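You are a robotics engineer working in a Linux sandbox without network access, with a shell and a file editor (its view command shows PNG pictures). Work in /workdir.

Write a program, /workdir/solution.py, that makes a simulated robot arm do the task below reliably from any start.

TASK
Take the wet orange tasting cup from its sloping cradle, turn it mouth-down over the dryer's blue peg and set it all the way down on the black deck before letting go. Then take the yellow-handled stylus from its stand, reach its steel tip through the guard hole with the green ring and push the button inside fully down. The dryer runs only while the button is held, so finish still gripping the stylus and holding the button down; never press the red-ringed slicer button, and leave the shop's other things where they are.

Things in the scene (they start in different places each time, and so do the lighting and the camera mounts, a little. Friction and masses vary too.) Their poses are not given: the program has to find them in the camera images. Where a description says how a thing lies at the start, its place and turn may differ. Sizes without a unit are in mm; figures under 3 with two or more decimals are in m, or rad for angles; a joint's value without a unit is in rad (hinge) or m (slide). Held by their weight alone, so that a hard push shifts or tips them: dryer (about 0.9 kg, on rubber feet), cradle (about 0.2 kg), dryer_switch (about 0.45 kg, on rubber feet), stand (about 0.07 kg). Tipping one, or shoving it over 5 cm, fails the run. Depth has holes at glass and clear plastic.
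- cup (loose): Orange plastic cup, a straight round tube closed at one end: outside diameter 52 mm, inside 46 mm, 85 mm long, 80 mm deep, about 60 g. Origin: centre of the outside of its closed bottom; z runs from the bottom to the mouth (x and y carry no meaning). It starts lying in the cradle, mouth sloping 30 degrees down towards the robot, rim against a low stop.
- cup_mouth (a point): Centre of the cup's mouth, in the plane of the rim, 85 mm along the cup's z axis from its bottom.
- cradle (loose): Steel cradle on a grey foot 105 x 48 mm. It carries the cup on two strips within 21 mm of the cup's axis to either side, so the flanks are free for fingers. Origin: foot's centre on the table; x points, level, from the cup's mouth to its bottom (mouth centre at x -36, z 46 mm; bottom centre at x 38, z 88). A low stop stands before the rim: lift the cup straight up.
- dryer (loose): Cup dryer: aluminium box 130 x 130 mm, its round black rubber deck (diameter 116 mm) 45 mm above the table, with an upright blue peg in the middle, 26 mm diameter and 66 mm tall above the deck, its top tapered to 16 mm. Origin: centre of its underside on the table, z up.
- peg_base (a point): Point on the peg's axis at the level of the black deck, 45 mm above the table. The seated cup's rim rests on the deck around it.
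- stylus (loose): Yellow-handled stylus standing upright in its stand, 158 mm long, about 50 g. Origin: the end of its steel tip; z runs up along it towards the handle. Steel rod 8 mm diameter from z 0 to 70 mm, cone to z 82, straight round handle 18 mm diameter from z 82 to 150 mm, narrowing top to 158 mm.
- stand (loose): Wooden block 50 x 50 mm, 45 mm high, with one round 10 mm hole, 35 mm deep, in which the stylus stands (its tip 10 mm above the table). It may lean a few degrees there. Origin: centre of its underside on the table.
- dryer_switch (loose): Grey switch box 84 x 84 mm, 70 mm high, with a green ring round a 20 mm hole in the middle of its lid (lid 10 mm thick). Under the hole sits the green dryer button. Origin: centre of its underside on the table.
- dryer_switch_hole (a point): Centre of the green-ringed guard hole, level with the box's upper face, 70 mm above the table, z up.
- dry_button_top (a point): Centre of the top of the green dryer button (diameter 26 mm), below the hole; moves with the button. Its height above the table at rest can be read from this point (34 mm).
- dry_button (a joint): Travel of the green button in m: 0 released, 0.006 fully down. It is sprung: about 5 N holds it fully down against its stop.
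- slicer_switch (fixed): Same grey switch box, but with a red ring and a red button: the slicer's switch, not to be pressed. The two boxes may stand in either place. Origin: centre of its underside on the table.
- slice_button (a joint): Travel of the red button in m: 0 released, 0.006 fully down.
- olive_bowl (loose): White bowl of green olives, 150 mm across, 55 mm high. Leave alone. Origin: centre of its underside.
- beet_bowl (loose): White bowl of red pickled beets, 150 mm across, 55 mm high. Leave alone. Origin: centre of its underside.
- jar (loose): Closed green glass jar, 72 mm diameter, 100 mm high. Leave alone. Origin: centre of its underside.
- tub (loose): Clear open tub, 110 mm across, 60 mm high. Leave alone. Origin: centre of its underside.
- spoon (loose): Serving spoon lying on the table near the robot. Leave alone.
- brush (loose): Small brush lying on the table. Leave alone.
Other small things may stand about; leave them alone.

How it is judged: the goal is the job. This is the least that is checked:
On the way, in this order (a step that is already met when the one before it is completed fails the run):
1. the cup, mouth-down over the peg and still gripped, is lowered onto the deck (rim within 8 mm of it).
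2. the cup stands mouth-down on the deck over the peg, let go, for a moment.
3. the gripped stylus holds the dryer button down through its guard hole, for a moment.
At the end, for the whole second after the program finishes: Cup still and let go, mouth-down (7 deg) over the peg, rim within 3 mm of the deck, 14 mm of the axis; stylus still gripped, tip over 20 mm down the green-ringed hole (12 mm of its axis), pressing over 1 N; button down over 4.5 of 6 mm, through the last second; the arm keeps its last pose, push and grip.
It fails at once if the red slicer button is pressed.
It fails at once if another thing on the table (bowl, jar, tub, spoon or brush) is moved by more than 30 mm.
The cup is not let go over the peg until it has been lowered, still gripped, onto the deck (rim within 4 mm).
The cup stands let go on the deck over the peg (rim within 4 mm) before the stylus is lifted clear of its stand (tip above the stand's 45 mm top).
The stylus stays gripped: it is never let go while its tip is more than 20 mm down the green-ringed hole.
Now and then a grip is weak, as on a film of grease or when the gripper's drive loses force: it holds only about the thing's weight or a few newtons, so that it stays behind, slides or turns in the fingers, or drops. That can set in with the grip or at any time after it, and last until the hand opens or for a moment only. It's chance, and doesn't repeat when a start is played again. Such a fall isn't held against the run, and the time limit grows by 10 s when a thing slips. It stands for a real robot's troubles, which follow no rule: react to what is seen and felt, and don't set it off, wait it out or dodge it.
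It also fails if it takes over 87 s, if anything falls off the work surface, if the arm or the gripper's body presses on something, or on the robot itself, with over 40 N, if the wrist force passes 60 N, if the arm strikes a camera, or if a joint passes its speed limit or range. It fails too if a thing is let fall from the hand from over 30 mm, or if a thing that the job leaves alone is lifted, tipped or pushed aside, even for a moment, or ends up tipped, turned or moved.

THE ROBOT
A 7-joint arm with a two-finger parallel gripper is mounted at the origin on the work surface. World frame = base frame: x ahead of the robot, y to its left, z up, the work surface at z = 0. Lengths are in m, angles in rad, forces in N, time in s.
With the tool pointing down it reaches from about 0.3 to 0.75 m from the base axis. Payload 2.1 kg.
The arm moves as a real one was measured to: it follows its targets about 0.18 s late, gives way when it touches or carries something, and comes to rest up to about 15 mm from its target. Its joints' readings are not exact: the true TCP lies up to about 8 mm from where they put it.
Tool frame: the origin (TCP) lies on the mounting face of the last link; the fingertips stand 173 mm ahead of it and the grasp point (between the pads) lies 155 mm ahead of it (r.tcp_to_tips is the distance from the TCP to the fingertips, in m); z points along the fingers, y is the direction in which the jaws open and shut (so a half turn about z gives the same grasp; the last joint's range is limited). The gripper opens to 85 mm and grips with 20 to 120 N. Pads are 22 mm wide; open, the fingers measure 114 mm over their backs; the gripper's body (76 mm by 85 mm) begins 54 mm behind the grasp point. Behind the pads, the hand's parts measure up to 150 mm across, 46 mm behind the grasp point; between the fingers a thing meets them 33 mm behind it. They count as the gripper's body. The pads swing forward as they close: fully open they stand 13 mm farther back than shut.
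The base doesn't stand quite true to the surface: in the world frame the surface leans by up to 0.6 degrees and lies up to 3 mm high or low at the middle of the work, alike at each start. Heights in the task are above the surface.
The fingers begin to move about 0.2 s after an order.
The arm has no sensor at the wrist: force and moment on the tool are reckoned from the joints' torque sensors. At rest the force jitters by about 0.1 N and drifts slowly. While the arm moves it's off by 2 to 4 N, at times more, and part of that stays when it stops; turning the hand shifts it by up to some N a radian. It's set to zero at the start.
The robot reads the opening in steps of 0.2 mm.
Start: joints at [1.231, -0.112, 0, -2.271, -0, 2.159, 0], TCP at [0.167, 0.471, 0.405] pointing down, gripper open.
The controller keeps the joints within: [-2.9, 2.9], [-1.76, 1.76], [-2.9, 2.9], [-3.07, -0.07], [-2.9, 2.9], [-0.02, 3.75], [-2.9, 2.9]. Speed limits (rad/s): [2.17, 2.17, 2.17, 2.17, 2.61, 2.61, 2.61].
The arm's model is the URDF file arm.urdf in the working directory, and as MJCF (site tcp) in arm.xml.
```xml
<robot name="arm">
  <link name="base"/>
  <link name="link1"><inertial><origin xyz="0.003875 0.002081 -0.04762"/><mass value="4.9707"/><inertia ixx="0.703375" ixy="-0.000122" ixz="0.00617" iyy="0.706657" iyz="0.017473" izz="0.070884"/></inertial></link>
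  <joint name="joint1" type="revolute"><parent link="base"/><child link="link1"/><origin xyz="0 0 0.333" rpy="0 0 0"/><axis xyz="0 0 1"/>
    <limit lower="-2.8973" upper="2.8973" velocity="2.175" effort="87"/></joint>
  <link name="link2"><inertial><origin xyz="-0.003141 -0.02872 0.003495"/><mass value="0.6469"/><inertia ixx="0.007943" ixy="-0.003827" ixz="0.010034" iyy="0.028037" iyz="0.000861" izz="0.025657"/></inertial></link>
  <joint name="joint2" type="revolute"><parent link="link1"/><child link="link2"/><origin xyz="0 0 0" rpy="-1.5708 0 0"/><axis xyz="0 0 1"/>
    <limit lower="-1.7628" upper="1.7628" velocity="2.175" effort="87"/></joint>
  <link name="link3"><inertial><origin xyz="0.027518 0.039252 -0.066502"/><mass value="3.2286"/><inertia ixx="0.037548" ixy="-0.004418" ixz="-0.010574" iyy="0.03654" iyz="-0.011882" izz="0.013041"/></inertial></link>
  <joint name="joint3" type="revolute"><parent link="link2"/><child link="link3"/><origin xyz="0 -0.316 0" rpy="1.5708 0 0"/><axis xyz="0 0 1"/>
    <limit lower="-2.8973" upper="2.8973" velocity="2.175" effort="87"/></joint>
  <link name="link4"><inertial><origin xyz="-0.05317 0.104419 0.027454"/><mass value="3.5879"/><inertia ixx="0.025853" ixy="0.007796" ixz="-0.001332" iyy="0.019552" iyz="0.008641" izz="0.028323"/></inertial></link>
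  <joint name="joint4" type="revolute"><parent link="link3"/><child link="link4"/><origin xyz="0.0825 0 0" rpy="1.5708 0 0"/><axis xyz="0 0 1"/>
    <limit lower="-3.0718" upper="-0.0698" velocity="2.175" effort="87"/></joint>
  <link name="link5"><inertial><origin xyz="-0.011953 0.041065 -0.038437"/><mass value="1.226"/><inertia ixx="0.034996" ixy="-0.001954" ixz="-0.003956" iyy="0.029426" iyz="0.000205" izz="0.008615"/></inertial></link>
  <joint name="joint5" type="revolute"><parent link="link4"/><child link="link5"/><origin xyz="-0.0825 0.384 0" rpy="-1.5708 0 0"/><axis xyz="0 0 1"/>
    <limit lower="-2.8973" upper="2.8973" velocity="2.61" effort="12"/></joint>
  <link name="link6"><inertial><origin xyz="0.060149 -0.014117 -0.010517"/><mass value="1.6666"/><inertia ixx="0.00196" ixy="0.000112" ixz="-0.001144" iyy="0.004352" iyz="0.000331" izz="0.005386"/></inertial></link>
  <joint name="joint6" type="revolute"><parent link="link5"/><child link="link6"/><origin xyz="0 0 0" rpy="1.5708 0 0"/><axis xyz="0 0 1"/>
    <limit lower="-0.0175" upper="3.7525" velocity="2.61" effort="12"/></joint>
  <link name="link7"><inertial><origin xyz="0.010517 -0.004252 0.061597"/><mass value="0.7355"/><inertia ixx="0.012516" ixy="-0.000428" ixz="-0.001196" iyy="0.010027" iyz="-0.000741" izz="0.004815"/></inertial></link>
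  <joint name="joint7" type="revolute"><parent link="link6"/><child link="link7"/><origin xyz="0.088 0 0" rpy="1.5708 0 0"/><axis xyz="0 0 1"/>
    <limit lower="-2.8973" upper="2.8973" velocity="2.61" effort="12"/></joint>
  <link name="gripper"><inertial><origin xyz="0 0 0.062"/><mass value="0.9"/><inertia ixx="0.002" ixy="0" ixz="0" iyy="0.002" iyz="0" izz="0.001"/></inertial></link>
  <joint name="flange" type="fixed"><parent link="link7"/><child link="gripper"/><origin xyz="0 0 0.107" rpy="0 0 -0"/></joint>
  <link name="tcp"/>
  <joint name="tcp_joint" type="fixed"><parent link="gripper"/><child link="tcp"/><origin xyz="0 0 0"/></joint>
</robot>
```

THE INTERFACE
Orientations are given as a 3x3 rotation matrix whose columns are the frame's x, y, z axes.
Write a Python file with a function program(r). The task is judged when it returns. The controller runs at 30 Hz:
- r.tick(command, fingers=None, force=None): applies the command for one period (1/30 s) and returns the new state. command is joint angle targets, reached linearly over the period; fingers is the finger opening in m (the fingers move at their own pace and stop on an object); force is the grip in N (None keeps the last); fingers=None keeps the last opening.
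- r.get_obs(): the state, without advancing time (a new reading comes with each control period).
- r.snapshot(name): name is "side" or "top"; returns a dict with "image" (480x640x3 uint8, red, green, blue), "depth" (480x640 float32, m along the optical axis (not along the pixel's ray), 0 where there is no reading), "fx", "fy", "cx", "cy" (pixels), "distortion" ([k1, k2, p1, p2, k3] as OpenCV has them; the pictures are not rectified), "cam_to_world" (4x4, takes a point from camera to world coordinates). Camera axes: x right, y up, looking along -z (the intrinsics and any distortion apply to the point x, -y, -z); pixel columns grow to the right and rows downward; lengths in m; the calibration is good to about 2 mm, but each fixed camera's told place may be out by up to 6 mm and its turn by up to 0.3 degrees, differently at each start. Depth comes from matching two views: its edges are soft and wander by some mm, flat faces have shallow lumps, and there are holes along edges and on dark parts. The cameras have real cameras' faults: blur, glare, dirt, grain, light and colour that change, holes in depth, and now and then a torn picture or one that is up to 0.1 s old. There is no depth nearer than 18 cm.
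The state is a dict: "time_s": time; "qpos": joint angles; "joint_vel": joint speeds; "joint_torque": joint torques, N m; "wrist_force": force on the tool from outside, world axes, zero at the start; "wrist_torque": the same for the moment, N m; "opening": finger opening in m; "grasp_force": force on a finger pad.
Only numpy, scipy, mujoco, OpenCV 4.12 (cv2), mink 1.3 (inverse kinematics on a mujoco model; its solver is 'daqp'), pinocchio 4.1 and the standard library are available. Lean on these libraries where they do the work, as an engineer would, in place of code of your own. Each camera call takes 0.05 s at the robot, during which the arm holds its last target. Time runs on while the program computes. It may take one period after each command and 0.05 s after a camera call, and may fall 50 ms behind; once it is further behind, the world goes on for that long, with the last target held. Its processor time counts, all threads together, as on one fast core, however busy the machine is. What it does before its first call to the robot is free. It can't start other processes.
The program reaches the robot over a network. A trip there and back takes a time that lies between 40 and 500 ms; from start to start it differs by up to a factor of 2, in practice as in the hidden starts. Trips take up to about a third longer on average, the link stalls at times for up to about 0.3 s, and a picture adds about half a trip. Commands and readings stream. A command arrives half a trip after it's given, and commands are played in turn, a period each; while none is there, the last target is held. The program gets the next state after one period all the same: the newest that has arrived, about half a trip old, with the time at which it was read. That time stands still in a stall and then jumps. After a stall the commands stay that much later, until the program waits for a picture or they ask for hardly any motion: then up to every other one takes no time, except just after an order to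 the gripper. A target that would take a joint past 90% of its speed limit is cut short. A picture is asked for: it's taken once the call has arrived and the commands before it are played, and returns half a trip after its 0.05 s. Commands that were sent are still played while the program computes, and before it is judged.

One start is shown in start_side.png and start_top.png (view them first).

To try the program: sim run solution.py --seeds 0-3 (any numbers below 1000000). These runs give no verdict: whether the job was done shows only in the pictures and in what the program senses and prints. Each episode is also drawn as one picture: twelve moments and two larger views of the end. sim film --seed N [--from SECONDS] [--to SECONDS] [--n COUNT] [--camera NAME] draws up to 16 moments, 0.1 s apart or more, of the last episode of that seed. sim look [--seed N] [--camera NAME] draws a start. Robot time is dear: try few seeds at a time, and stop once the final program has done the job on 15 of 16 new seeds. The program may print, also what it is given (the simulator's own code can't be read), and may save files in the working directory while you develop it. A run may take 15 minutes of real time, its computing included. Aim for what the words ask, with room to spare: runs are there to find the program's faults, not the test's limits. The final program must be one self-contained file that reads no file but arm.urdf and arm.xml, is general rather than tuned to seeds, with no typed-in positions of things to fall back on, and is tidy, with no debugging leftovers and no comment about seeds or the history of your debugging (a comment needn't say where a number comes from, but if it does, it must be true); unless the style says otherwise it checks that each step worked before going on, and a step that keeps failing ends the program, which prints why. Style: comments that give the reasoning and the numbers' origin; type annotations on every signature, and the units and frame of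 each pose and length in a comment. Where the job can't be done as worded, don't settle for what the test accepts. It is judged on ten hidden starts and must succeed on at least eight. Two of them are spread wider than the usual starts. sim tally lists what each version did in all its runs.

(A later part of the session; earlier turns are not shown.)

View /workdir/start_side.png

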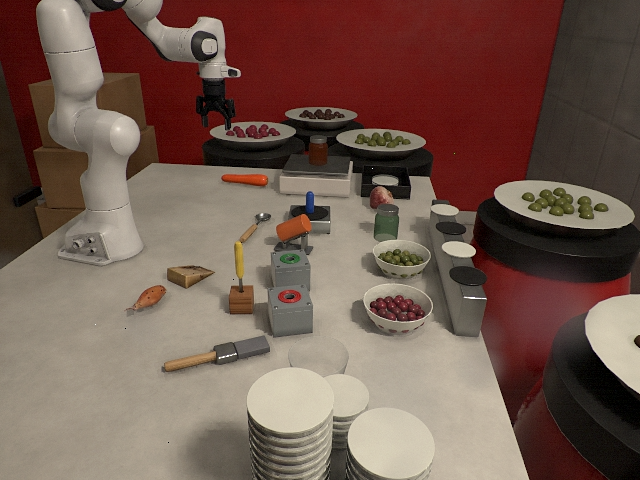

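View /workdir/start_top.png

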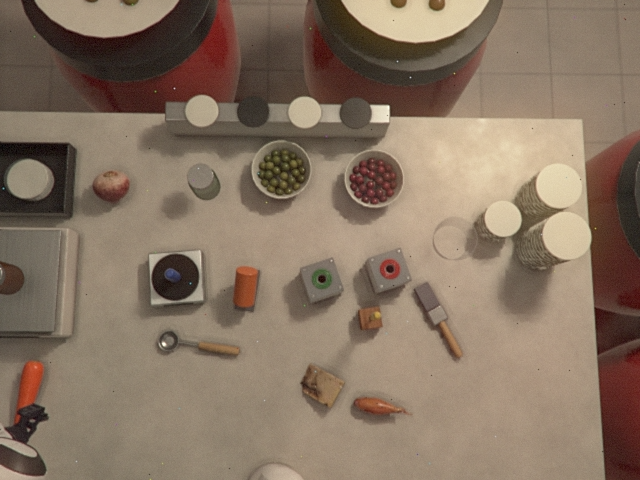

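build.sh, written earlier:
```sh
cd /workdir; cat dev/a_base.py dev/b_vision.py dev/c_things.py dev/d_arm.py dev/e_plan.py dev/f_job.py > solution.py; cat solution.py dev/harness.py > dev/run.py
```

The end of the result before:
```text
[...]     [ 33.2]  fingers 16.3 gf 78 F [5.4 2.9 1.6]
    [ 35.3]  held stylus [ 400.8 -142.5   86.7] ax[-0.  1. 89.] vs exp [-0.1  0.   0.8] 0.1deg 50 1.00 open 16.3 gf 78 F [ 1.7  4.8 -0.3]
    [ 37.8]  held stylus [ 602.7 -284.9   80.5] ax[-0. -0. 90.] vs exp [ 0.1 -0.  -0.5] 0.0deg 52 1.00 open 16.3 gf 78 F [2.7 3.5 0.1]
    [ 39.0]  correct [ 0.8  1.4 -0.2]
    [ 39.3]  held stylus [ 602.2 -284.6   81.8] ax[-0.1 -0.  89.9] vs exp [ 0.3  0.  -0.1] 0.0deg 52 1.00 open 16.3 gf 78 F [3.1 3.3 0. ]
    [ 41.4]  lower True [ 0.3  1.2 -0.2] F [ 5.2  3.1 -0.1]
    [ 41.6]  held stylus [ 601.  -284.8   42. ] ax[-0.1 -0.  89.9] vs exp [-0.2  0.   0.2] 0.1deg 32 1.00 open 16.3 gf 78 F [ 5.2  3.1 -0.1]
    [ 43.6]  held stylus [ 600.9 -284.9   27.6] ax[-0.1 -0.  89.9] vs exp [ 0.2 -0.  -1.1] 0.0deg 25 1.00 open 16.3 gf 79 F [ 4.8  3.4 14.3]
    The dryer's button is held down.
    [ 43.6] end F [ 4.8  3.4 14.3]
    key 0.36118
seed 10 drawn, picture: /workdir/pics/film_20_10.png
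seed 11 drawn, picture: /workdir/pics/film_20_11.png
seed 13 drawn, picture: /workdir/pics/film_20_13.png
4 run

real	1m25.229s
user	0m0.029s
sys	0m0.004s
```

```bash
cd /workdir; cat > dev/t8.py <<'E'
import sys; sys.path.insert(0,'dev')
from fake import *
from vr import load
sh,log,fits,S_=load('0.34541')
r=Fake({n:[x for m,o,x in sh[:6] if m==n] for n in('top','side')}); j=r.job=Job(r); arm=j.arm; arm.fingers=0
for q in j.showing_postures(j.poses['cup'][:3,3]):
  print(q,arm.at(q)[:3,3])
  for arch in (0,.06):
    try: p=arm.kinematics.path(arm.q,q,arch)
    except StepFailed as e: print(e); continue
    for s in np.linspace(0,1,13):
        h=arm.at(p(s)); ob=j.obstacles(h[:3,3],None); B=hand_boxes(.085)+hand_boxes(0)+[WRIST]; c=[clearance(h,B,o[None]) for o in ob]; print(round(s,2),h[:3,3],round(min(c),3),ob[np.argmin(c)],round(lowest(h,B),3))
  break
E
OMP_NUM_THREADS=1 python dev/t8.py
```

```text
[-0.8 -0.2  0.2 -2.8  1.2  2.5  1. ] [ 0.4 -0.2  0.1]
the arm has no path to its next pose
the arm has no path to its next pose
```

```bash
cd /workdir; python - <<'E'
import sys; sys.path.insert(0,'dev'); from edit import sub
sub('dev/d_arm.py',
(("    def path(self","        a, b = self.hand(start)"),'''    def path(self, start: Array, end: Array, arch: Sequence[float] | Array = (0, 0, 0)) -> CubicSpline:
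        """Joint angles (rad) over 0..1 that carry the grasp point along a line, bowed in the middle by
        `arch` (m, base frame). The hand turns as if the joints were blended evenly: no wrist flips."""
'''),
("60 * arch)","60 * np.linalg.norm(arch))"),("* arch * UP","* np.asarray(arch)"))
sub('dev/e_plan.py',
(("    \"\"\"A cost for joint angles (rad): the way","def crowding"),'''    """A cost for joint angles (rad): the way there from `start`, a wound-up last joint, an elbow
    (joint 4) nearly straight or folded, and a nearly straight wrist (joint 6 near pi)."""
    return float(0.25 * np.abs(q - start).max() + 0.12 * q[6] ** 2 + max(q[3] + 1.6, 0) + 2 * max(-2.6 - q[3], 0)
                 + 2 * max(q[5] - 2.8, 0))


'''))
sub('dev/f_job.py',
('''        for arch in (0.0, 0.03, 0.06, 0.1, 0.15, 0.22):
            try:
                path = arm.kinematics.path(arm.q, q, arch)
''','''        # Seen from above the way bows round the base, as a chord would fold the arm; further out if need be.
        ends = np.array([arm.at(arm.q)[:3, 3], arm.at(q)[:3, 3]]) * [1, 1, 0]
        middle = np.linalg.norm(ends.mean(axis=0))
        bow = np.linalg.norm(ends, axis=1).mean() - middle
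        for rise, out in product((0.0, 0.03, 0.06, 0.1, 0.15, 0.22), (bow, bow + 0.06)):
            try:
                path = arm.kinematics.path(arm.q, q, rise * UP + out * ends.mean(axis=0) / middle)
'''),
('''            self.travel(q, None)
            arm.settle()
            for _ in range(3):''','''            try:
                self.travel(q, None)
            except StepFailed:
                continue
            arm.settle()
            for _ in range(3):'''),("Up to three postures","Up to five postures"),("len(used) == 3","len(used) == 5"))
sub('dev/a_base.py',("from typing import Any","from itertools import product\nfrom typing import Any"),("dataclass, field","dataclass"))
E
sh dev/build.sh; cat > dev/t9.py <<'E'
import sys,copy,collections; sys.path.insert(0,'dev')
from fake import *
rng=np.random.default_rng(int(sys.argv[2]) if len(sys.argv)>2 else 0); mode=sys.argv[1]
def block(c,h,w): g=np.arange(-w,w+.001,.006); return np.array([[c[0]+x,c[1]+y,h] for x in g for y in g])
r,j=make(1); base=copy.copy(j.__dict__); C=collections.Counter(); Ts=[]
for n in range(120):
    r.q=j.park.copy(); r.t=0; r.o=.085; r.vmax=0; j.arm.state=r.get_obs(); j.arm.q=j.park.copy(); j.arm.fingers=.085
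    while 1:
        peg=np.array([rng.uniform(.42,.69),rng.uniform(.18,.38),.045]); hole=np.array([rng.uniform(.45,.68),rng.uniform(-.38,-.07),.07])
        cup=np.array([rng.uniform(.38,.62),rng.uniform(-.07,.11),.046]); st=np.array([rng.uniform(.33,.55),rng.uniform(-.27,-.04),.01]); a=rng.uniform(-.6,.6)
        ax=np.array([np.cos(a)*.866,np.sin(a)*.866,.5]); cc=cup+.042*ax
        if mode=='drop':
            a=rng.uniform(-np.pi,np.pi); ax=np.array([np.cos(a),np.sin(a),0]); cc=np.array([rng.uniform(.4,.65),rng.uniform(0,.3),.026]); cup=cc-.042*ax
        d=lambda a,b:np.linalg.norm((a-b)[:2])
        if d(cc,st)>.1 and d(cc,hole)>.13 and d(st,hole)>.095 and d(cc,peg)>.15: break
    j.scene.peg,j.scene.hole=peg,hole; j.poses={'cup':pose_of(cup,swing(UP,ax)),'stylus':pose_of(st)}
    j.cradle=between(hull_points(CUP,j.poses['cup']),0,.08)
    j.clutter=np.vstack([block(peg,.045,.07),block(peg,.111,.012),block(hole,.07,.045)]+([block(st,.045,.025)]))
    try:
      for th,pt,drop in ((CUP,peg+.078*UP,.078),(STYLUS,hole+.012*UP,.054)):
        r.w=0; j.arm.fingers=0; w='show'
        for q in j.showing_postures(j.poses[th.name][:3,3]):
            try: j.travel(q,None); break
            except StepFailed: C['skip']+=1
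        else: raise StepFailed('none')
        if mode=='drop':
            w='park'; j.travel(j.park,None)
            if th is STYLUS:
                while 1:
                    a=rng.uniform(-np.pi,np.pi); ax=np.array([np.cos(a),np.sin(a),0]); c=np.array([rng.uniform(.38,.62),rng.uniform(-.35,-.05),.009])
                    if min(d(c+s*ax,o)-k for s in(-.11,-.05,0,.04) for o,k in((hole,.07),(st,.045)))>0: break
                j.poses['stylus']=pose_of(c-.11*ax,swing(UP,ax))
        r.w=2*th.radius; w='pick'; j.pick(th); w='line'; j.line_up(th,pt,drop); w='lower'
        j.lower(j.hand_for(pt-drop*UP),.06,7)
        if th is CUP: j.poses['cup']=j.arm.hand@j.in_hand; j.let_go(th); j.arm.move(shifted(j.arm.hand,.04*UP))
      C['ok']+=1; Ts.append((r.t,r.vmax))
    except StepFailed as e: C[w+th.name]+=1; print(w,th.name,e,'peg',peg,'hole',hole,'st',st,j.poses[th.name][:3,3],j.poses[th.name][:3,2])
print(C,np.percentile(Ts,[50,100],axis=0))
E
export OMP_NUM_THREADS=1; python dev/t9.py wide > /tmp/a & python dev/t9.py drop > /tmp/b; wait; cat /tmp/a /tmp/b
```

```text
pick cup the grip on the cup lost its force peg [0.5  0.26 0.04] hole [ 0.46 -0.34  0.07] st [ 0.47 -0.18  0.01] [0.54 0.05 0.05] [0.72 0.49 0.5 ]
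pick cup the grip on the cup lost its force peg [0.55 0.36 0.04] hole [ 0.66 -0.27  0.07] st [ 0.46 -0.19  0.01] [ 0.52 -0.01  0.05] [ 0.86 -0.11  0.5 ]
pick cup the grip on the cup lost its force peg [0.66 0.23 0.04] hole [ 0.59 -0.35  0.07] st [ 0.38 -0.07  0.01] [0.58 0.07 0.05] [ 0.75 -0.44  0.5 ]
pick cup the grip on the cup lost its force peg [0.58 0.24 0.04] hole [ 0.6  -0.32  0.07] st [ 0.35 -0.13  0.01] [ 0.61 -0.    0.05] [0.75 0.42 0.5 ]
pick cup the grip on the cup lost its force peg [0.55 0.29 0.04] hole [ 0.63 -0.25  0.07] st [ 0.54 -0.24  0.01] [0.56 0.06 0.05] [0.83 0.24 0.5 ]
pick cup the grip on the cup lost its force peg [0.67 0.37 0.04] hole [ 0.45 -0.11  0.07] st [ 0.36 -0.05  0.01] [0.62 0.1  0.05] [0.77 0.39 0.5 ]
pick cup the grip on the cup lost its force peg [0.43 0.33 0.04] hole [ 0.59 -0.37  0.07] st [ 0.5  -0.15  0.01] [ 0.55 -0.07  0.05] [0.75 0.43 0.5 ]
pick cup the grip on the cup lost its force peg [0.66 0.23 0.04] hole [ 0.48 -0.29  0.07] st [ 0.51 -0.14  0.01] [0.52 0.03 0.05] [ 0.84 -0.22  0.5 ]
pick cup the grip on the cup lost its force peg [0.53 0.36 0.04] hole [ 0.46 -0.12  0.07] st [ 0.33 -0.19  0.01] [0.48 0.08 0.05] [ 0.76 -0.42  0.5 ]
pick cup the grip on the cup lost its force peg [0.6  0.23 0.04] hole [ 0.61 -0.09  0.07] st [ 0.34 -0.18  0.01] [0.41 0.09 0.05] [ 0.86 -0.07  0.5 ]
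pick cup the grip on the cup lost its force peg [0.55 0.38 0.04] hole [ 0.63 -0.28  0.07] st [ 0.52 -0.15  0.01] [0.44 0.09 0.05] [ 0.85 -0.16  0.5 ]
pick cup the grip on the cup lost its force peg [0.65 0.23 0.04] hole [ 0.48 -0.17  0.07] st [ 0.42 -0.06  0.01] [ 0.55 -0.04  0.05] [0.86 0.06 0.5 ]
pick cup the grip on the cup lost its force peg [0.58 0.22 0.04] hole [ 0.57 -0.22  0.07] st [ 0.46 -0.27  0.01] [0.4  0.11 0.05] [0.82 0.28 0.5 ]
pick cup the grip on the cup lost its force peg [0.68 0.3  0.04] hole [ 0.52 -0.32  0.07] st [ 0.46 -0.13  0.01] [ 0.54 -0.03  0.05] [0.74 0.46 0.5 ]
pick cup the grip on the cup lost its force peg [0.44 0.28 0.04] hole [ 0.62 -0.33  0.07] st [ 0.49 -0.25  0.01] [ 0.47 -0.06  0.05] [ 0.86 -0.11  0.5 ]
pick cup the grip on the cup lost its force peg [0.45 0.3  0.04] hole [ 0.5  -0.13  0.07] st [ 0.37 -0.05  0.01] [0.5  0.11 0.05] [0.81 0.31 0.5 ]
pick cup the grip on the cup lost its force peg [0.69 0.34 0.04] hole [ 0.56 -0.25  0.07] st [ 0.49 -0.09  0.01] [ 0.59 -0.05  0.05] [0.81 0.3  0.5 ]
pick cup the grip on the cup lost its force peg [0.51 0.34 0.04] hole [ 0.5  -0.27  0.07] st [ 0.35 -0.18  0.01] [0.48 0.03 0.05] [ 0.71 -0.49  0.5 ]
pick cup the grip on the cup lost its force peg [0.68 0.28 0.04] hole [ 0.62 -0.1   0.07] st [ 0.48 -0.2   0.01] [0.49 0.09 0.05] [0.82 0.27 0.5 ]
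pick cup the grip on the cup lost its force peg [0.57 0.2  0.04] hole [ 0.54 -0.36  0.07] st [ 0.42 -0.14  0.01] [0.49 0.01 0.05] [ 0.78 -0.38  0.5 ]
pick cup the grip on the cup lost its force peg [0.56 0.34 0.04] hole [ 0.68 -0.27  0.07] st [ 0.5  -0.17  0.01] [0.42 0.   0.05] [0.86 0.09 0.5 ]
pick cup the grip on the cup lost its force peg [0.45 0.33 0.04] hole [ 0.51 -0.32  0.07] st [ 0.44 -0.06  0.01] [0.59 0.03 0.05] [ 0.76 -0.41  0.5 ]
pick cup the grip on the cup lost its force peg [0.43 0.21 0.04] hole [ 0.65 -0.14  0.07] st [ 0.45 -0.27  0.01] [ 0.51 -0.03  0.05] [0.84 0.22 0.5 ]
pick cup the grip on the cup lost its force peg [0.61 0.31 0.04] hole [ 0.59 -0.36  0.07] st [ 0.42 -0.04  0.01] [0.44 0.03 0.05] [0.76 0.42 0.5 ]
pick cup the grip on the cup lost its force peg [0.46 0.3  0.04] hole [ 0.61 -0.34  0.07] st [ 0.53 -0.19  0.01] [0.46 0.06 0.05] [ 0.82 -0.27  0.5 ]
pick cup the grip on the cup lost its force peg [0.64 0.3  0.04] hole [ 0.56 -0.3   0.07] st [ 0.46 -0.23  0.01] [ 0.4  -0.07  0.05] [0.73 0.47 0.5 ]
pick cup the grip on the cup lost its force peg [0.56 0.27 0.04] hole [ 0.46 -0.32  0.07] st [ 0.52 -0.08  0.01] [ 0.61 -0.04  0.05] [ 0.86 -0.11  0.5 ]
pick cup the grip on the cup lost its force peg [0.62 0.2  0.04] hole [ 0.55 -0.26  0.07] st [ 0.35 -0.27  0.01] [0.43 0.1  0.05] [ 0.85 -0.18  0.5 ]
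pick cup the grip on the cup lost its force peg [0.69 0.23 0.04] hole [ 0.64 -0.33  0.07] st [ 0.49 -0.04  0.01] [0.52 0.1  0.05] [0.86 0.08 0.5 ]
pick cup the grip on the cup lost its force peg [0.61 0.3  0.04] hole [ 0.62 -0.22  0.07] st [ 0.38 -0.11  0.01] [ 0.49 -0.02  0.05] [0.84 0.2  0.5 ]
pick cup the grip on the cup lost its force peg [0.47 0.37 0.04] hole [ 0.6  -0.22  0.07] st [ 0.43 -0.21  0.01] [0.58 0.02 0.05] [ 0.79 -0.35  0.5 ]
pick cup the grip on the cup lost its force peg [0.61 0.35 0.04] hole [ 0.61 -0.27  0.07] st [ 0.54 -0.18  0.01] [0.52 0.03 0.05] [ 0.8  -0.34  0.5 ]
pick cup the grip on the cup lost its force peg [0.56 0.34 0.04] hole [ 0.5  -0.36  0.07] st [ 0.34 -0.09  0.01] [ 0.51 -0.04  0.05] [0.8  0.33 0.5 ]
pick cup the grip on the cup lost its force peg [0.53 0.24 0.04] hole [ 0.51 -0.27  0.07] st [ 0.41 -0.12  0.01] [0.52 0.03 0.05] [0.85 0.18 0.5 ]
pick cup the grip on the cup lost its force peg [0.57 0.26 0.04] hole [ 0.59 -0.2   0.07] st [ 0.45 -0.13  0.01] [ 0.46 -0.02  0.05] [0.86 0.11 0.5 ]
pick cup the grip on the cup lost its force peg [0.6  0.23 0.04] hole [ 0.66 -0.24  0.07] st [ 0.37 -0.2   0.01] [0.57 0.02 0.05] [0.86 0.08 0.5 ]
pick cup the grip on the cup lost its force peg [0.63 0.35 0.04] hole [ 0.51 -0.33  0.07] st [ 0.44 -0.23  0.01] [0.43 0.01 0.05] [0.82 0.29 0.5 ]
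pick cup the grip on the cup lost its force peg [0.65 0.24 0.04] hole [ 0.57 -0.2   0.07] st [ 0.39 -0.1   0.01] [ 0.55 -0.04  0.05] [0.86 0.07 0.5 ]
pick cup the grip on the cup lost its force peg [0.66 0.27 0.04] hole [ 0.54 -0.28  0.07] st [ 0.39 -0.07  0.01] [0.44 0.05 0.05] [ 0.83 -0.24  0.5 ]
pick cup the grip on the cup lost its force peg [0.6  0.29 0.04] hole [ 0.59 -0.1   0.07] st [ 0.36 -0.25  0.01] [ 0.42 -0.04  0.05] [0.87 0.04 0.5 ]
pick cup the grip on the cup lost its force peg [0.67 0.26 0.04] hole [ 0.54 -0.19  0.07] st [ 0.35 -0.14  0.01] [0.54 0.05 0.05] [0.83 0.24 0.5 ]
pick cup the grip on the cup lost its force peg [0.63 0.3  0.04] hole [ 0.48 -0.35  0.07] st [ 0.43 -0.06  0.01] [0.46 0.1  0.05] [ 0.87 -0.04  0.5 ]
pick cup the grip on the cup lost its force peg [0.62 0.28 0.04] hole [ 0.61 -0.28  0.07] st [ 0.33 -0.1   0.01] [ 0.59 -0.02  0.05] [0.85 0.18 0.5 ]
pick cup the grip on the cup lost its force peg [0.6  0.32 0.04] hole [ 0.58 -0.34  0.07] st [ 0.37 -0.17  0.01] [ 0.54 -0.07  0.05] [ 0.86 -0.13  0.5 ]
pick cup the grip on the cup lost its force peg [0.45 0.27 0.04] hole [ 0.59 -0.26  0.07] st [ 0.36 -0.1   0.01] [ 0.55 -0.03  0.05] [0.85 0.17 0.5 ]
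pick cup the grip on the cup lost its force peg [0.54 0.21 0.04] hole [ 0.6  -0.15  0.07] st [ 0.41 -0.06  0.01] [0.42 0.05 0.05] [0.83 0.26 0.5 ]
pick cup the grip on the cup lost its force peg [0.49 0.37 0.04] hole [ 0.46 -0.32  0.07] st [ 0.45 -0.16  0.01] [0.44 0.06 0.05] [ 0.82 -0.28  0.5 ]
pick cup the grip on the cup lost its force peg [0.42 0.24 0.04] hole [ 0.54 -0.08  0.07] st [ 0.43 -0.24  0.01] [0.4  0.07 0.05] [ 0.85 -0.14  0.5 ]
pick cup the grip on the cup lost its force peg [0.43 0.31 0.04] hole [ 0.5  -0.2   0.07] st [ 0.38 -0.1   0.01] [ 0.57 -0.01  0.05] [ 0.87 -0.03  0.5 ]
pick cup the grip on the cup lost its force peg [0.46 0.2  0.04] hole [ 0.62 -0.11  0.07] st [ 0.36 -0.22  0.01] [0.59 0.02 0.05] [ 0.86 -0.05  0.5 ]
pick cup the grip on the cup lost its force peg [0.65 0.31 0.04] hole [ 0.51 -0.15  0.07] st [ 0.42 -0.08  0.01] [0.48 0.11 0.05] [ 0.72 -0.48  0.5 ]
pick cup the grip on the cup lost its force peg [0.61 0.26 0.04] hole [ 0.56 -0.32  0.07] st [ 0.45 -0.13  0.01] [ 0.6  -0.03  0.05] [0.79 0.36 0.5 ]
pick cup the grip on the cup lost its force peg [0.53 0.34 0.04] hole [ 0.56 -0.15  0.07] st [ 0.42 -0.04  0.01] [0.52 0.11 0.05] [ 0.86 -0.09  0.5 ]
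pick cup the grip on the cup lost its force peg [0.47 0.34 0.04] hole [ 0.51 -0.2   0.07] st [ 0.34 -0.04  0.01] [ 0.54 -0.03  0.05] [0.8  0.32 0.5 ]
pick cup the grip on the cup lost its force peg [0.64 0.2  0.04] hole [ 0.66 -0.14  0.07] st [ 0.46 -0.19  0.01] [ 0.43 -0.02  0.05] [0.83 0.24 0.5 ]
pick cup the grip on the cup lost its force peg [0.58 0.22 0.04] hole [ 0.59 -0.38  0.07] st [ 0.41 -0.27  0.01] [ 0.41 -0.04  0.05] [0.75 0.43 0.5 ]
pick cup the grip on the cup lost its force peg [0.59 0.22 0.04] hole [ 0.61 -0.14  0.07] st [ 0.4  -0.14  0.01] [ 0.4  -0.    0.05] [0.85 0.16 0.5 ]
pick cup the grip on the cup lost its force peg [0.47 0.27 0.04] hole [ 0.68 -0.38  0.07] st [ 0.42 -0.07  0.01] [ 0.47 -0.01  0.05] [ 0.86 -0.06  0.5 ]
pick cup the grip on the cup lost its force peg [0.66 0.3  0.04] hole [ 0.55 -0.3   0.07] st [ 0.38 -0.24  0.01] [0.58 0.05 0.05] [ 0.78 -0.38  0.5 ]
pick cup the grip on the cup lost its force peg [0.57 0.22 0.04] hole [ 0.63 -0.23  0.07] st [ 0.43 -0.26  0.01] [ 0.51 -0.02  0.05] [0.81 0.31 0.5 ]
pick cup the grip on the cup lost its force peg [0.67 0.33 0.04] hole [ 0.56 -0.12  0.07] st [ 0.5  -0.19  0.01] [0.38 0.05 0.05] [0.79 0.36 0.5 ]
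pick cup the grip on the cup lost its force peg [0.43 0.31 0.04] hole [ 0.54 -0.1   0.07] st [ 0.41 -0.11  0.01] [0.59 0.03 0.05] [0.84 0.22 0.5 ]
pick cup the grip on the cup lost its force peg [0.6  0.35 0.04] hole [ 0.58 -0.22  0.07] st [ 0.41 -0.08  0.01] [0.5  0.09 0.05] [0.87 0.01 0.5 ]
pick cup the grip on the cup lost its force peg [0.44 0.27 0.04] hole [ 0.52 -0.22  0.07] st [ 0.43 -0.14  0.01] [ 0.58 -0.04  0.05] [0.82 0.28 0.5 ]
pick cup the grip on the cup lost its force peg [0.67 0.29 0.04] hole [ 0.66 -0.28  0.07] st [ 0.45 -0.23  0.01] [0.56 0.07 0.05] [ 0.86 -0.12  0.5 ]
pick cup the grip on the cup lost its force peg [0.5  0.37 0.04] hole [ 0.6  -0.1   0.07] st [ 0.45 -0.19  0.01] [0.45 0.01 0.05] [ 0.86 -0.05  0.5 ]
pick cup the grip on the cup lost its force peg [0.65 0.26 0.04] hole [ 0.64 -0.29  0.07] st [ 0.43 -0.12  0.01] [0.55 0.03 0.05] [ 0.72 -0.48  0.5 ]
pick cup the grip on the cup lost its force peg [0.46 0.24 0.04] hole [ 0.61 -0.16  0.07] st [ 0.35 -0.25  0.01] [0.54 0.07 0.05] [0.79 0.36 0.5 ]
pick cup the grip on the cup lost its force peg [0.52 0.29 0.04] hole [ 0.57 -0.19  0.07] st [ 0.36 -0.11  0.01] [0.4  0.07 0.05] [ 0.86 -0.1   0.5 ]
pick cup the grip on the cup lost its force peg [0.55 0.31 0.04] hole [ 0.54 -0.37  0.07] st [ 0.49 -0.15  0.01] [0.61 0.02 0.05] [0.8  0.32 0.5 ]
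pick cup the grip on the cup lost its force peg [0.57 0.2  0.04] hole [ 0.6  -0.33  0.07] st [ 0.54 -0.13  0.01] [0.58 0.05 0.05] [ 0.82 -0.28  0.5 ]
pick cup the grip on the cup lost its force peg [0.57 0.33 0.04] hole [ 0.61 -0.27  0.07] st [ 0.48 -0.19  0.01] [0.54 0.1  0.05] [0.76 0.41 0.5 ]
pick cup the grip on the cup lost its force peg [0.64 0.35 0.04] hole [ 0.47 -0.29  0.07] st [ 0.35 -0.11  0.01] [ 0.57 -0.02  0.05] [0.81 0.3  0.5 ]
pick cup the grip on the cup lost its force peg [0.59 0.25 0.04] hole [ 0.58 -0.37  0.07] st [ 0.35 -0.18  0.01] [0.52 0.08 0.05] [ 0.8  -0.34  0.5 ]
pick cup the grip on the cup lost its force peg [0.52 0.18 0.04] hole [ 0.64 -0.23  0.07] st [ 0.52 -0.2   0.01] [0.48 0.04 0.05] [ 0.83 -0.24  0.5 ]
pick cup the grip on the cup lost its force peg [0.43 0.23 0.04] hole [ 0.47 -0.37  0.07] st [ 0.35 -0.06  0.01] [ 0.51 -0.04  0.05] [ 0.79 -0.35  0.5 ]
pick cup the grip on the cup lost its force peg [0.6  0.3  0.04] hole [ 0.6  -0.24  0.07] st [ 0.44 -0.16  0.01] [ 0.41 -0.02  0.05] [ 0.83 -0.26  0.5 ]
pick cup the grip on the cup lost its force peg [0.64 0.27 0.04] hole [ 0.64 -0.3   0.07] st [ 0.5  -0.27  0.01] [ 0.61 -0.05  0.05] [ 0.82 -0.27  0.5 ]
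pick cup the grip on the cup lost its force peg [0.65 0.34 0.04] hole [ 0.48 -0.11  0.07] st [ 0.39 -0.22  0.01] [0.5  0.06 0.05] [0.79 0.35 0.5 ]
pick cup the grip on the cup lost its force peg [0.68 0.24 0.04] hole [ 0.62 -0.29  0.07] st [ 0.36 -0.21  0.01] [ 0.56 -0.07  0.05] [0.78 0.37 0.5 ]
pick cup the grip on the cup lost its force peg [0.58 0.21 0.04] hole [ 0.46 -0.12  0.07] st [ 0.49 -0.22  0.01] [0.48 0.09 0.05] [ 0.76 -0.41  0.5 ]
pick cup the grip on the cup lost its force peg [0.47 0.28 0.04] hole [ 0.53 -0.12  0.07] st [ 0.42 -0.1   0.01] [0.49 0.03 0.05] [0.84 0.19 0.5 ]
pick cup the grip on the cup lost its force peg [0.61 0.33 0.04] hole [ 0.54 -0.34  0.07] st [ 0.48 -0.04  0.01] [ 0.58 -0.01  0.05] [0.84 0.21 0.5 ]
pick cup the grip on the cup lost its force peg [0.61 0.38 0.04] hole [ 0.62 -0.2   0.07] st [ 0.5  -0.18  0.01] [ 0.51 -0.07  0.05] [ 0.77 -0.39  0.5 ]
pick cup the grip on the cup lost its force peg [0.57 0.25 0.04] hole [ 0.59 -0.37  0.07] st [ 0.46 -0.25  0.01] [0.42 0.03 0.05] [0.85 0.14 0.5 ]
pick cup the grip on the cup lost its force peg [0.59 0.33 0.04] hole [ 0.46 -0.3   0.07] st [ 0.33 -0.07  0.01] [0.47 0.08 0.05] [ 0.85 -0.17  0.5 ]
pick cup the grip on the cup lost its force peg [0.47 0.28 0.04] hole [ 0.48 -0.28  0.07] st [ 0.4  -0.15  0.01] [0.47 0.06 0.05] [0.85 0.16 0.5 ]
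pick cup the grip on the cup lost its force peg [0.63 0.24 0.04] hole [ 0.46 -0.31  0.07] st [ 0.47 -0.13  0.01] [0.51 0.09 0.05] [ 0.73 -0.46  0.5 ]
pick cup the grip on the cup lost its force peg [0.61 0.32 0.04] hole [ 0.55 -0.12  0.07] st [ 0.45 -0.25  0.01] [0.46 0.04 0.05] [ 0.85 -0.16  0.5 ]
pick cup the grip on the cup lost its force peg [0.57 0.38 0.04] hole [ 0.63 -0.23  0.07] st [ 0.34 -0.14  0.01] [ 0.43 -0.02  0.05] [ 0.86 -0.08  0.5 ]
< truncated lines 91-152 >
...4] hole [ 0.61 -0.18  0.07] st [ 0.36 -0.12  0.01] [0.52 0.15 0.03] [-0.41 -0.91  0.  ]
pick cup the grip on the cup lost its force peg [0.62 0.21 0.04] hole [ 0.61 -0.27  0.07] st [ 0.39 -0.05  0.01] [0.48 0.26 0.03] [-0.4  -0.92  0.  ]
pick cup the grip on the cup lost its force peg [0.46 0.2  0.04] hole [ 0.62 -0.11  0.07] st [ 0.36 -0.22  0.01] [0.59 0.05 0.03] [-0.6  0.8 -0. ]
pick cup the grip on the cup lost its force peg [0.62 0.27 0.04] hole [ 0.68 -0.25  0.07] st [ 0.49 -0.18  0.01] [0.65 0.1  0.03] [-0.32 -0.95  0.  ]
pick cup the grip on the cup lost its force peg [0.57 0.3  0.04] hole [ 0.65 -0.24  0.07] st [ 0.54 -0.11  0.01] [0.64 0.02 0.03] [-0.94  0.35 -0.  ]
pick cup the grip on the cup lost its force peg [0.62 0.29 0.04] hole [ 0.67 -0.25  0.07] st [ 0.37 -0.09  0.01] [0.52 0.04 0.03] [ 0.92  0.4  -0.  ]
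pick cup the grip on the cup lost its force peg [0.43 0.38 0.04] hole [ 0.64 -0.34  0.07] st [ 0.38 -0.09  0.01] [0.46 0.19 0.03] [-0.57  0.82  0.  ]
pick cup the grip on the cup lost its force peg [0.62 0.2  0.04] hole [ 0.54 -0.28  0.07] st [ 0.37 -0.16  0.01] [0.53 0.1  0.03] [-1.  -0.1  0. ]
pick cup the cup lies where the hand cannot grip it peg [0.53 0.35 0.04] hole [ 0.55 -0.11  0.07] st [ 0.39 -0.08  0.01] [0.44 0.08 0.03] [-0.24 -0.97  0.  ]
pick cup the grip on the cup lost its force peg [0.67 0.26 0.04] hole [ 0.64 -0.1   0.07] st [ 0.37 -0.09  0.01] [0.41 0.21 0.03] [0.92 0.39 0.  ]
pick cup the grip on the cup lost its force peg [0.55 0.29 0.04] hole [ 0.52 -0.24  0.07] st [ 0.53 -0.1   0.01] [0.42 0.16 0.03] [-0.56  0.83  0.  ]
pick cup the grip on the cup lost its force peg [0.63 0.25 0.04] hole [ 0.65 -0.38  0.07] st [ 0.47 -0.21  0.01] [0.49 0.03 0.03] [0.7  0.71 0.  ]
pick cup the grip on the cup lost its force peg [0.66 0.35 0.04] hole [ 0.57 -0.26  0.07] st [ 0.48 -0.08  0.01] [0.49 0.26 0.03] [0.99 0.1  0.  ]
pick cup the grip on the cup lost its force peg [0.67 0.24 0.04] hole [ 0.55 -0.2   0.07] st [ 0.46 -0.26  0.01] [0.56 0.18 0.03] [-1. -0.  0.]
pick cup the cup lies where the hand cannot grip it peg [0.45 0.23 0.04] hole [ 0.63 -0.12  0.07] st [ 0.39 -0.11  0.01] [0.53 0.02 0.03] [ 0.93 -0.37 -0.  ]
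pick cup the grip on the cup lost its force peg [0.62 0.29 0.04] hole [ 0.64 -0.2   0.07] st [ 0.37 -0.08  0.01] [0.6  0.05 0.03] [-0.93  0.37  0.  ]
pick cup the grip on the cup lost its force peg [0.57 0.33 0.04] hole [ 0.61 -0.27  0.07] st [ 0.48 -0.19  0.01] [ 0.63 -0.01  0.03] [-0.47  0.88  0.  ]
pick cup the grip on the cup lost its force peg [0.44 0.26 0.04] hole [ 0.49 -0.26  0.07] st [ 0.44 -0.17  0.01] [0.5  0.05 0.03] [-0.59  0.81 -0.  ]
pick cup the grip on the cup lost its force peg [0.43 0.23 0.04] hole [ 0.47 -0.37  0.07] st [ 0.35 -0.06  0.01] [0.68 0.22 0.03] [-0.83 -0.56  0.  ]
pick cup the grip on the cup lost its force peg [0.66 0.28 0.04] hole [ 0.54 -0.3   0.07] st [ 0.5  -0.17  0.01] [0.44 0.14 0.03] [-0.38 -0.93 -0.  ]
pick cup the grip on the cup lost its force peg [0.5  0.33 0.04] hole [ 0.45 -0.34  0.07] st [ 0.4  -0.16  0.01] [0.39 0.03 0.03] [0.91 0.41 0.  ]
pick cup the grip on the cup lost its force peg [0.47 0.28 0.04] hole [ 0.53 -0.12  0.07] st [ 0.42 -0.1   0.01] [0.58 0.08 0.03] [0.39 0.92 0.  ]
pick cup the grip on the cup lost its force peg [0.45 0.34 0.04] hole [ 0.53 -0.17  0.07] st [ 0.53 -0.27  0.01] [0.65 0.31 0.03] [-0.82 -0.57  0.  ]
pick cup the grip on the cup lost its force peg [0.43 0.21 0.04] hole [ 0.64 -0.17  0.07] st [ 0.46 -0.15  0.01] [ 0.5  -0.01  0.03] [-0.21  0.98  0.  ]
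pick cup the grip on the cup lost its force peg [0.55 0.22 0.04] hole [ 0.51 -0.37  0.07] st [ 0.47 -0.15  0.01] [0.39 0.33 0.03] [ 0.6 -0.8  0. ]
pick cup the grip on the cup lost its force peg [0.44 0.19 0.04] hole [ 0.5  -0.34  0.07] st [ 0.4  -0.27  0.01] [0.59 0.33 0.03] [ 0.43 -0.9   0.  ]
pick cup the cup lies where the hand cannot grip it peg [0.62 0.23 0.04] hole [ 0.56 -0.14  0.07] st [ 0.45 -0.12  0.01] [0.59 0.04 0.03] [-0.36 -0.93  0.  ]
pick cup the grip on the cup lost its force peg [0.63 0.18 0.04] hole [ 0.59 -0.2   0.07] st [ 0.5  -0.15  0.01] [0.44 0.24 0.03] [0.26 0.97 0.  ]
pick cup the grip on the cup lost its force peg [0.57 0.33 0.04] hole [ 0.65 -0.11  0.07] st [ 0.46 -0.08  0.01] [0.55 0.11 0.03] [-0.87 -0.49  0.  ]
pick cup the cup lies where the hand cannot grip it peg [0.42 0.28 0.04] hole [ 0.54 -0.11  0.07] st [ 0.45 -0.2   0.01] [0.43 0.06 0.03] [ 0.67 -0.74  0.  ]
pick cup the cup lies where the hand cannot grip it peg [0.43 0.22 0.04] hole [ 0.47 -0.33  0.07] st [ 0.38 -0.27  0.01] [0.5  0.01 0.03] [-1.    0.06  0.  ]
pick cup the grip on the cup lost its force peg [0.42 0.21 0.04] hole [ 0.64 -0.28  0.07] st [ 0.45 -0.26  0.01] [0.49 0.05 0.03] [ 0.95 -0.32 -0.  ]
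pick cup the grip on the cup lost its force peg [0.54 0.34 0.04] hole [ 0.61 -0.27  0.07] st [ 0.39 -0.24  0.01] [0.65 0.11 0.03] [-0.7   0.72  0.  ]
pick cup there is no clear way for the arm peg [0.45 0.28 0.04] hole [ 0.62 -0.09  0.07] st [ 0.43 -0.18  0.01] [0.61 0.14 0.03] [0.36 0.93 0.  ]
pick cup the grip on the cup lost its force peg [0.66 0.26 0.04] hole [ 0.63 -0.07  0.07] st [ 0.53 -0.06  0.01] [0.49 0.19 0.03] [ 0.18 -0.98 -0.  ]
pick cup the grip on the cup lost its force peg [0.68 0.23 0.04] hole [ 0.6  -0.14  0.07] st [ 0.44 -0.05  0.01] [0.49 0.24 0.03] [-0.95  0.32  0.  ]
pick cup the grip on the cup lost its force peg [0.65 0.37 0.04] hole [ 0.6  -0.27  0.07] st [ 0.55 -0.1   0.01] [0.61 0.08 0.03] [-0.87  0.49  0.  ]
pick cup the grip on the cup lost its force peg [0.67 0.24 0.04] hole [ 0.52 -0.37  0.07] st [ 0.34 -0.12  0.01] [0.63 0.09 0.03] [-0.92 -0.39  0.  ]
pick cup the cup lies where the hand cannot grip it peg [0.65 0.18 0.04] hole [ 0.49 -0.08  0.07] st [ 0.33 -0.18  0.01] [0.53 0.04 0.03] [0.98 0.2  0.  ]
pick cup the grip on the cup lost its force peg [0.51 0.19 0.04] hole [ 0.68 -0.25  0.07] st [ 0.36 -0.23  0.01] [ 0.63 -0.01  0.03] [0.38 0.93 0.  ]
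pick cup the grip on the cup lost its force peg [0.64 0.2  0.04] hole [ 0.65 -0.13  0.07] st [ 0.43 -0.26  0.01] [0.59 0.01 0.03] [-0.85  0.52  0.  ]
pick cup the grip on the cup lost its force peg [0.57 0.3  0.04] hole [ 0.64 -0.2   0.07] st [ 0.4  -0.1   0.01] [0.63 0.1  0.03] [-0.89  0.46  0.  ]
pick cup the grip on the cup lost its force peg [0.43 0.31 0.04] hole [ 0.45 -0.36  0.07] st [ 0.5  -0.25  0.01] [0.59 0.22 0.03] [ 0.73 -0.69  0.  ]
pick cup the cup lies where the hand cannot grip it peg [0.53 0.36 0.04] hole [ 0.61 -0.17  0.07] st [ 0.43 -0.05  0.01] [0.39 0.08 0.03] [ 0.83 -0.56  0.  ]
pick cup the grip on the cup lost its force peg [0.69 0.37 0.04] hole [ 0.45 -0.36  0.07] st [ 0.48 -0.22  0.01] [0.44 0.27 0.03] [ 0.46 -0.89 -0.  ]
pick cup the grip on the cup lost its force peg [0.58 0.27 0.04] hole [ 0.55 -0.28  0.07] st [ 0.42 -0.21  0.01] [0.58 0.09 0.03] [-0.99  0.17  0.  ]
pick cup the grip on the cup lost its force peg [0.65 0.28 0.04] hole [ 0.64 -0.33  0.07] st [ 0.52 -0.09  0.01] [0.65 0.1  0.03] [-0.91  0.41  0.  ]
pick cup the pose is out of the arm's reach peg [0.58 0.38 0.04] hole [ 0.61 -0.32  0.07] st [ 0.45 -0.16  0.01] [0.52 0.01 0.03] [ 0.96 -0.28  0.  ]
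pick cup the grip on the cup lost its force peg [0.63 0.37 0.04] hole [ 0.64 -0.13  0.07] st [ 0.44 -0.24  0.01] [0.58 0.18 0.03] [ 0.58 -0.82  0.  ]
pick cup the grip on the cup lost its force peg [0.45 0.19 0.04] hole [ 0.57 -0.3   0.07] st [ 0.43 -0.24  0.01] [0.49 0.01 0.03] [0.91 0.42 0.  ]
pick cup the grip on the cup lost its force peg [0.65 0.32 0.04] hole [ 0.48 -0.35  0.07] st [ 0.38 -0.22  0.01] [0.48 0.3  0.03] [-0.73 -0.68  0.  ]
pick cup the grip on the cup lost its force peg [0.47 0.36 0.04] hole [ 0.66 -0.14  0.07] st [ 0.34 -0.06  0.01] [0.63 0.11 0.03] [-0.96 -0.27 -0.  ]
pick cup the grip on the cup lost its force peg [0.68 0.38 0.04] hole [ 0.59 -0.1   0.07] st [ 0.49 -0.14  0.01] [0.38 0.13 0.03] [ 0.58 -0.81  0.  ]
pick cup the grip on the cup lost its force peg [0.55 0.25 0.04] hole [ 0.57 -0.37  0.07] st [ 0.35 -0.13  0.01] [0.61 0.08 0.03] [ 0.43 -0.9  -0.  ]
pick cup the grip on the cup lost its force peg [0.56 0.21 0.04] hole [ 0.63 -0.14  0.07] st [ 0.52 -0.17  0.01] [0.45 0.27 0.03] [-0.79  0.61  0.  ]
pick cup the grip on the cup lost its force peg [0.47 0.25 0.04] hole [ 0.63 -0.34  0.07] st [ 0.4  -0.08  0.01] [0.45 0.01 0.03] [ 0.84  0.53 -0.  ]
pick cup the pose is out of the arm's reach peg [0.52 0.38 0.04] hole [ 0.6  -0.29  0.07] st [ 0.38 -0.2   0.01] [0.61 0.23 0.03] [ 0.65 -0.76  0.  ]
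pick cup the grip on the cup lost its force peg [0.58 0.37 0.04] hole [ 0.54 -0.17  0.07] st [ 0.4  -0.16  0.01] [0.63 0.24 0.03] [-0.6 -0.8  0. ]
pick cup the grip on the cup lost its force peg [0.42 0.33 0.04] hole [ 0.59 -0.09  0.07] st [ 0.35 -0.17  0.01] [0.42 0.1  0.03] [1. 0. 0.]
pick cup the grip on the cup lost its force peg [0.44 0.33 0.04] hole [ 0.51 -0.17  0.07] st [ 0.38 -0.24  0.01] [0.45 0.21 0.03] [-0.14 -0.99  0.  ]
pick cup the grip on the cup lost its force peg [0.44 0.29 0.04] hole [ 0.45 -0.25  0.07] st [ 0.35 -0.13  0.01] [0.49 0.04 0.03] [ 0.11  0.99 -0.  ]
pick cup the grip on the cup lost its force peg [0.68 0.18 0.04] hole [ 0.59 -0.37  0.07] st [ 0.35 -0.09  0.01] [0.68 0.05 0.03] [-0.88 -0.47 -0.  ]
pick cup the grip on the cup lost its force peg [0.55 0.19 0.04] hole [ 0.54 -0.23  0.07] st [ 0.41 -0.23  0.01] [0.4  0.09 0.03] [ 0.47 -0.88 -0.  ]
pick cup the grip on the cup lost its force peg [0.6  0.22 0.04] hole [ 0.54 -0.38  0.07] st [ 0.35 -0.11  0.01] [0.46 0.02 0.03] [-0.44  0.9   0.  ]
pick cup the grip on the cup lost its force peg [0.68 0.22 0.04] hole [ 0.55 -0.33  0.07] st [ 0.46 -0.15  0.01] [0.6  0.05 0.03] [-0.36  0.93  0.  ]
pick cup the grip on the cup lost its force peg [0.65 0.27 0.04] hole [ 0.58 -0.3   0.07] st [ 0.55 -0.14  0.01] [0.53 0.16 0.03] [-0.6  0.8  0. ]
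pick cup the grip on the cup lost its force peg [0.46 0.26 0.04] hole [ 0.56 -0.23  0.07] st [ 0.4  -0.21  0.01] [0.42 0.02 0.03] [ 0.98 -0.17  0.  ]
pick cup the grip on the cup lost its force peg [0.47 0.3  0.04] hole [ 0.51 -0.28  0.07] st [ 0.37 -0.21  0.01] [0.61 0.26 0.03] [-0.18 -0.98 -0.  ]
pick cup the grip on the cup lost its force peg [0.68 0.33 0.04] hole [ 0.48 -0.09  0.07] st [ 0.43 -0.26  0.01] [0.42 0.26 0.03] [0.22 0.98 0.  ]
pick cup the grip on the cup lost its force peg [0.48 0.32 0.04] hole [ 0.49 -0.33  0.07] st [ 0.35 -0.21  0.01] [0.44 0.08 0.03] [-0.86  0.52  0.  ]
pick cup the cup lies where the hand cannot grip it peg [0.46 0.27 0.04] hole [ 0.66 -0.16  0.07] st [ 0.49 -0.15  0.01] [0.48 0.11 0.03] [-0.96 -0.28 -0.  ]
pick cup the grip on the cup lost its force peg [0.55 0.29 0.04] hole [ 0.58 -0.21  0.07] st [ 0.39 -0.15  0.01] [ 0.64 -0.03  0.03] [0. 1. 0.]
pick cup the grip on the cup lost its force peg [0.49 0.33 0.04] hole [ 0.57 -0.37  0.07] st [ 0.52 -0.17  0.01] [0.44 0.08 0.03] [0.98 0.22 0.  ]
pick cup the grip on the cup lost its force peg [0.65 0.36 0.04] hole [ 0.56 -0.26  0.07] st [ 0.47 -0.19  0.01] [0.4  0.18 0.03] [ 0.98 -0.18  0.  ]
pick cup the grip on the cup lost its force peg [0.45 0.25 0.04] hole [ 0.49 -0.15  0.07] st [ 0.33 -0.05  0.01] [0.47 0.07 0.03] [0.99 0.17 0.  ]
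pick cup the grip on the cup lost its force peg [0.66 0.25 0.04] hole [ 0.58 -0.34  0.07] st [ 0.36 -0.24  0.01] [0.6  0.06 0.03] [-0.22 -0.98 -0.  ]
pick cup the grip on the cup lost its force peg [0.43 0.26 0.04] hole [ 0.65 -0.34  0.07] st [ 0.43 -0.17  0.01] [0.6  0.1  0.03] [0.25 0.97 0.  ]
pick cup the pose is out of the arm's reach peg [0.67 0.32 0.04] hole [ 0.47 -0.09  0.07] st [ 0.37 -0.15  0.01] [0.45 0.26 0.03] [0.56 0.83 0.  ]
pick cup the grip on the cup lost its force peg [0.45 0.29 0.04] hole [ 0.49 -0.29  0.07] st [ 0.35 -0.1   0.01] [0.56 0.15 0.03] [-0.87 -0.5  -0.  ]
pick cup the grip on the cup lost its force peg [0.58 0.27 0.04] hole [ 0.59 -0.16  0.07] st [ 0.43 -0.11  0.01] [0.45 0.3  0.03] [-0.99 -0.14  0.  ]
pick cup the pose is out of the arm's reach peg [0.57 0.19 0.04] hole [ 0.6  -0.35  0.07] st [ 0.48 -0.08  0.01] [0.61 0.07 0.03] [ 0.76 -0.65  0.  ]
pick cup the grip on the cup lost its force peg [0.46 0.35 0.04] hole [ 0.54 -0.32  0.07] st [ 0.38 -0.09  0.01] [0.45 0.04 0.03] [0.98 0.2  0.  ]
pick cup the grip on the cup lost its force peg [0.64 0.32 0.04] hole [ 0.51 -0.22  0.07] st [ 0.38 -0.2   0.01] [0.58 0.06 0.03] [-0.33 -0.94  0.  ]
pick cup the grip on the cup lost its force peg [0.58 0.24 0.04] hole [ 0.68 -0.3   0.07] st [ 0.43 -0.19  0.01] [ 0.45 -0.03  0.03] [-0.4   0.92 -0.  ]
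pick cup the grip on the cup lost its force peg [0.54 0.38 0.04] hole [ 0.6  -0.19  0.07] st [ 0.34 -0.13  0.01] [0.49 0.12 0.03] [ 0.65 -0.76  0.  ]
pick cup the grip on the cup lost its force peg [0.65 0.3  0.04] hole [ 0.48 -0.25  0.07] st [ 0.36 -0.07  0.01] [0.4  0.21 0.03] [ 0.4  -0.91  0.  ]
pick cup the grip on the cup lost its force peg [0.44 0.32 0.04] hole [ 0.51 -0.12  0.07] st [ 0.42 -0.19  0.01] [0.64 0.17 0.03] [-0.63  0.77  0.  ]
pick cup the grip on the cup lost its force peg [0.67 0.31 0.04] hole [ 0.65 -0.27  0.07] st [ 0.49 -0.25  0.01] [0.51 0.11 0.03] [-0.5   0.87  0.  ]
pick cup the cup lies where the hand cannot grip it peg [0.53 0.21 0.04] hole [ 0.59 -0.09  0.07] st [ 0.45 -0.11  0.01] [0.44 0.05 0.03] [-0.51 -0.86  0.  ]
Traceback (most recent call last):
  File "/workdir/dev/t9.py", line 38, in <module>
    print(C,np.percentile(Ts,[50,100],axis=0))
            ~~~~~~~~~~~~~^^^^^^^^^^^^^^^^^^^^
IndexError: index -1 is out of bounds for axis 0 with size 0
Traceback (most recent call last):
  File "/workdir/dev/t9.py", line 38, in <module>
    print(C,np.percentile(Ts,[50,100],axis=0))
            ~~~~~~~~~~~~~^^^^^^^^^^^^^^^^^^^^
IndexError: index -1 is out of bounds for axis 0 with size 0
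```

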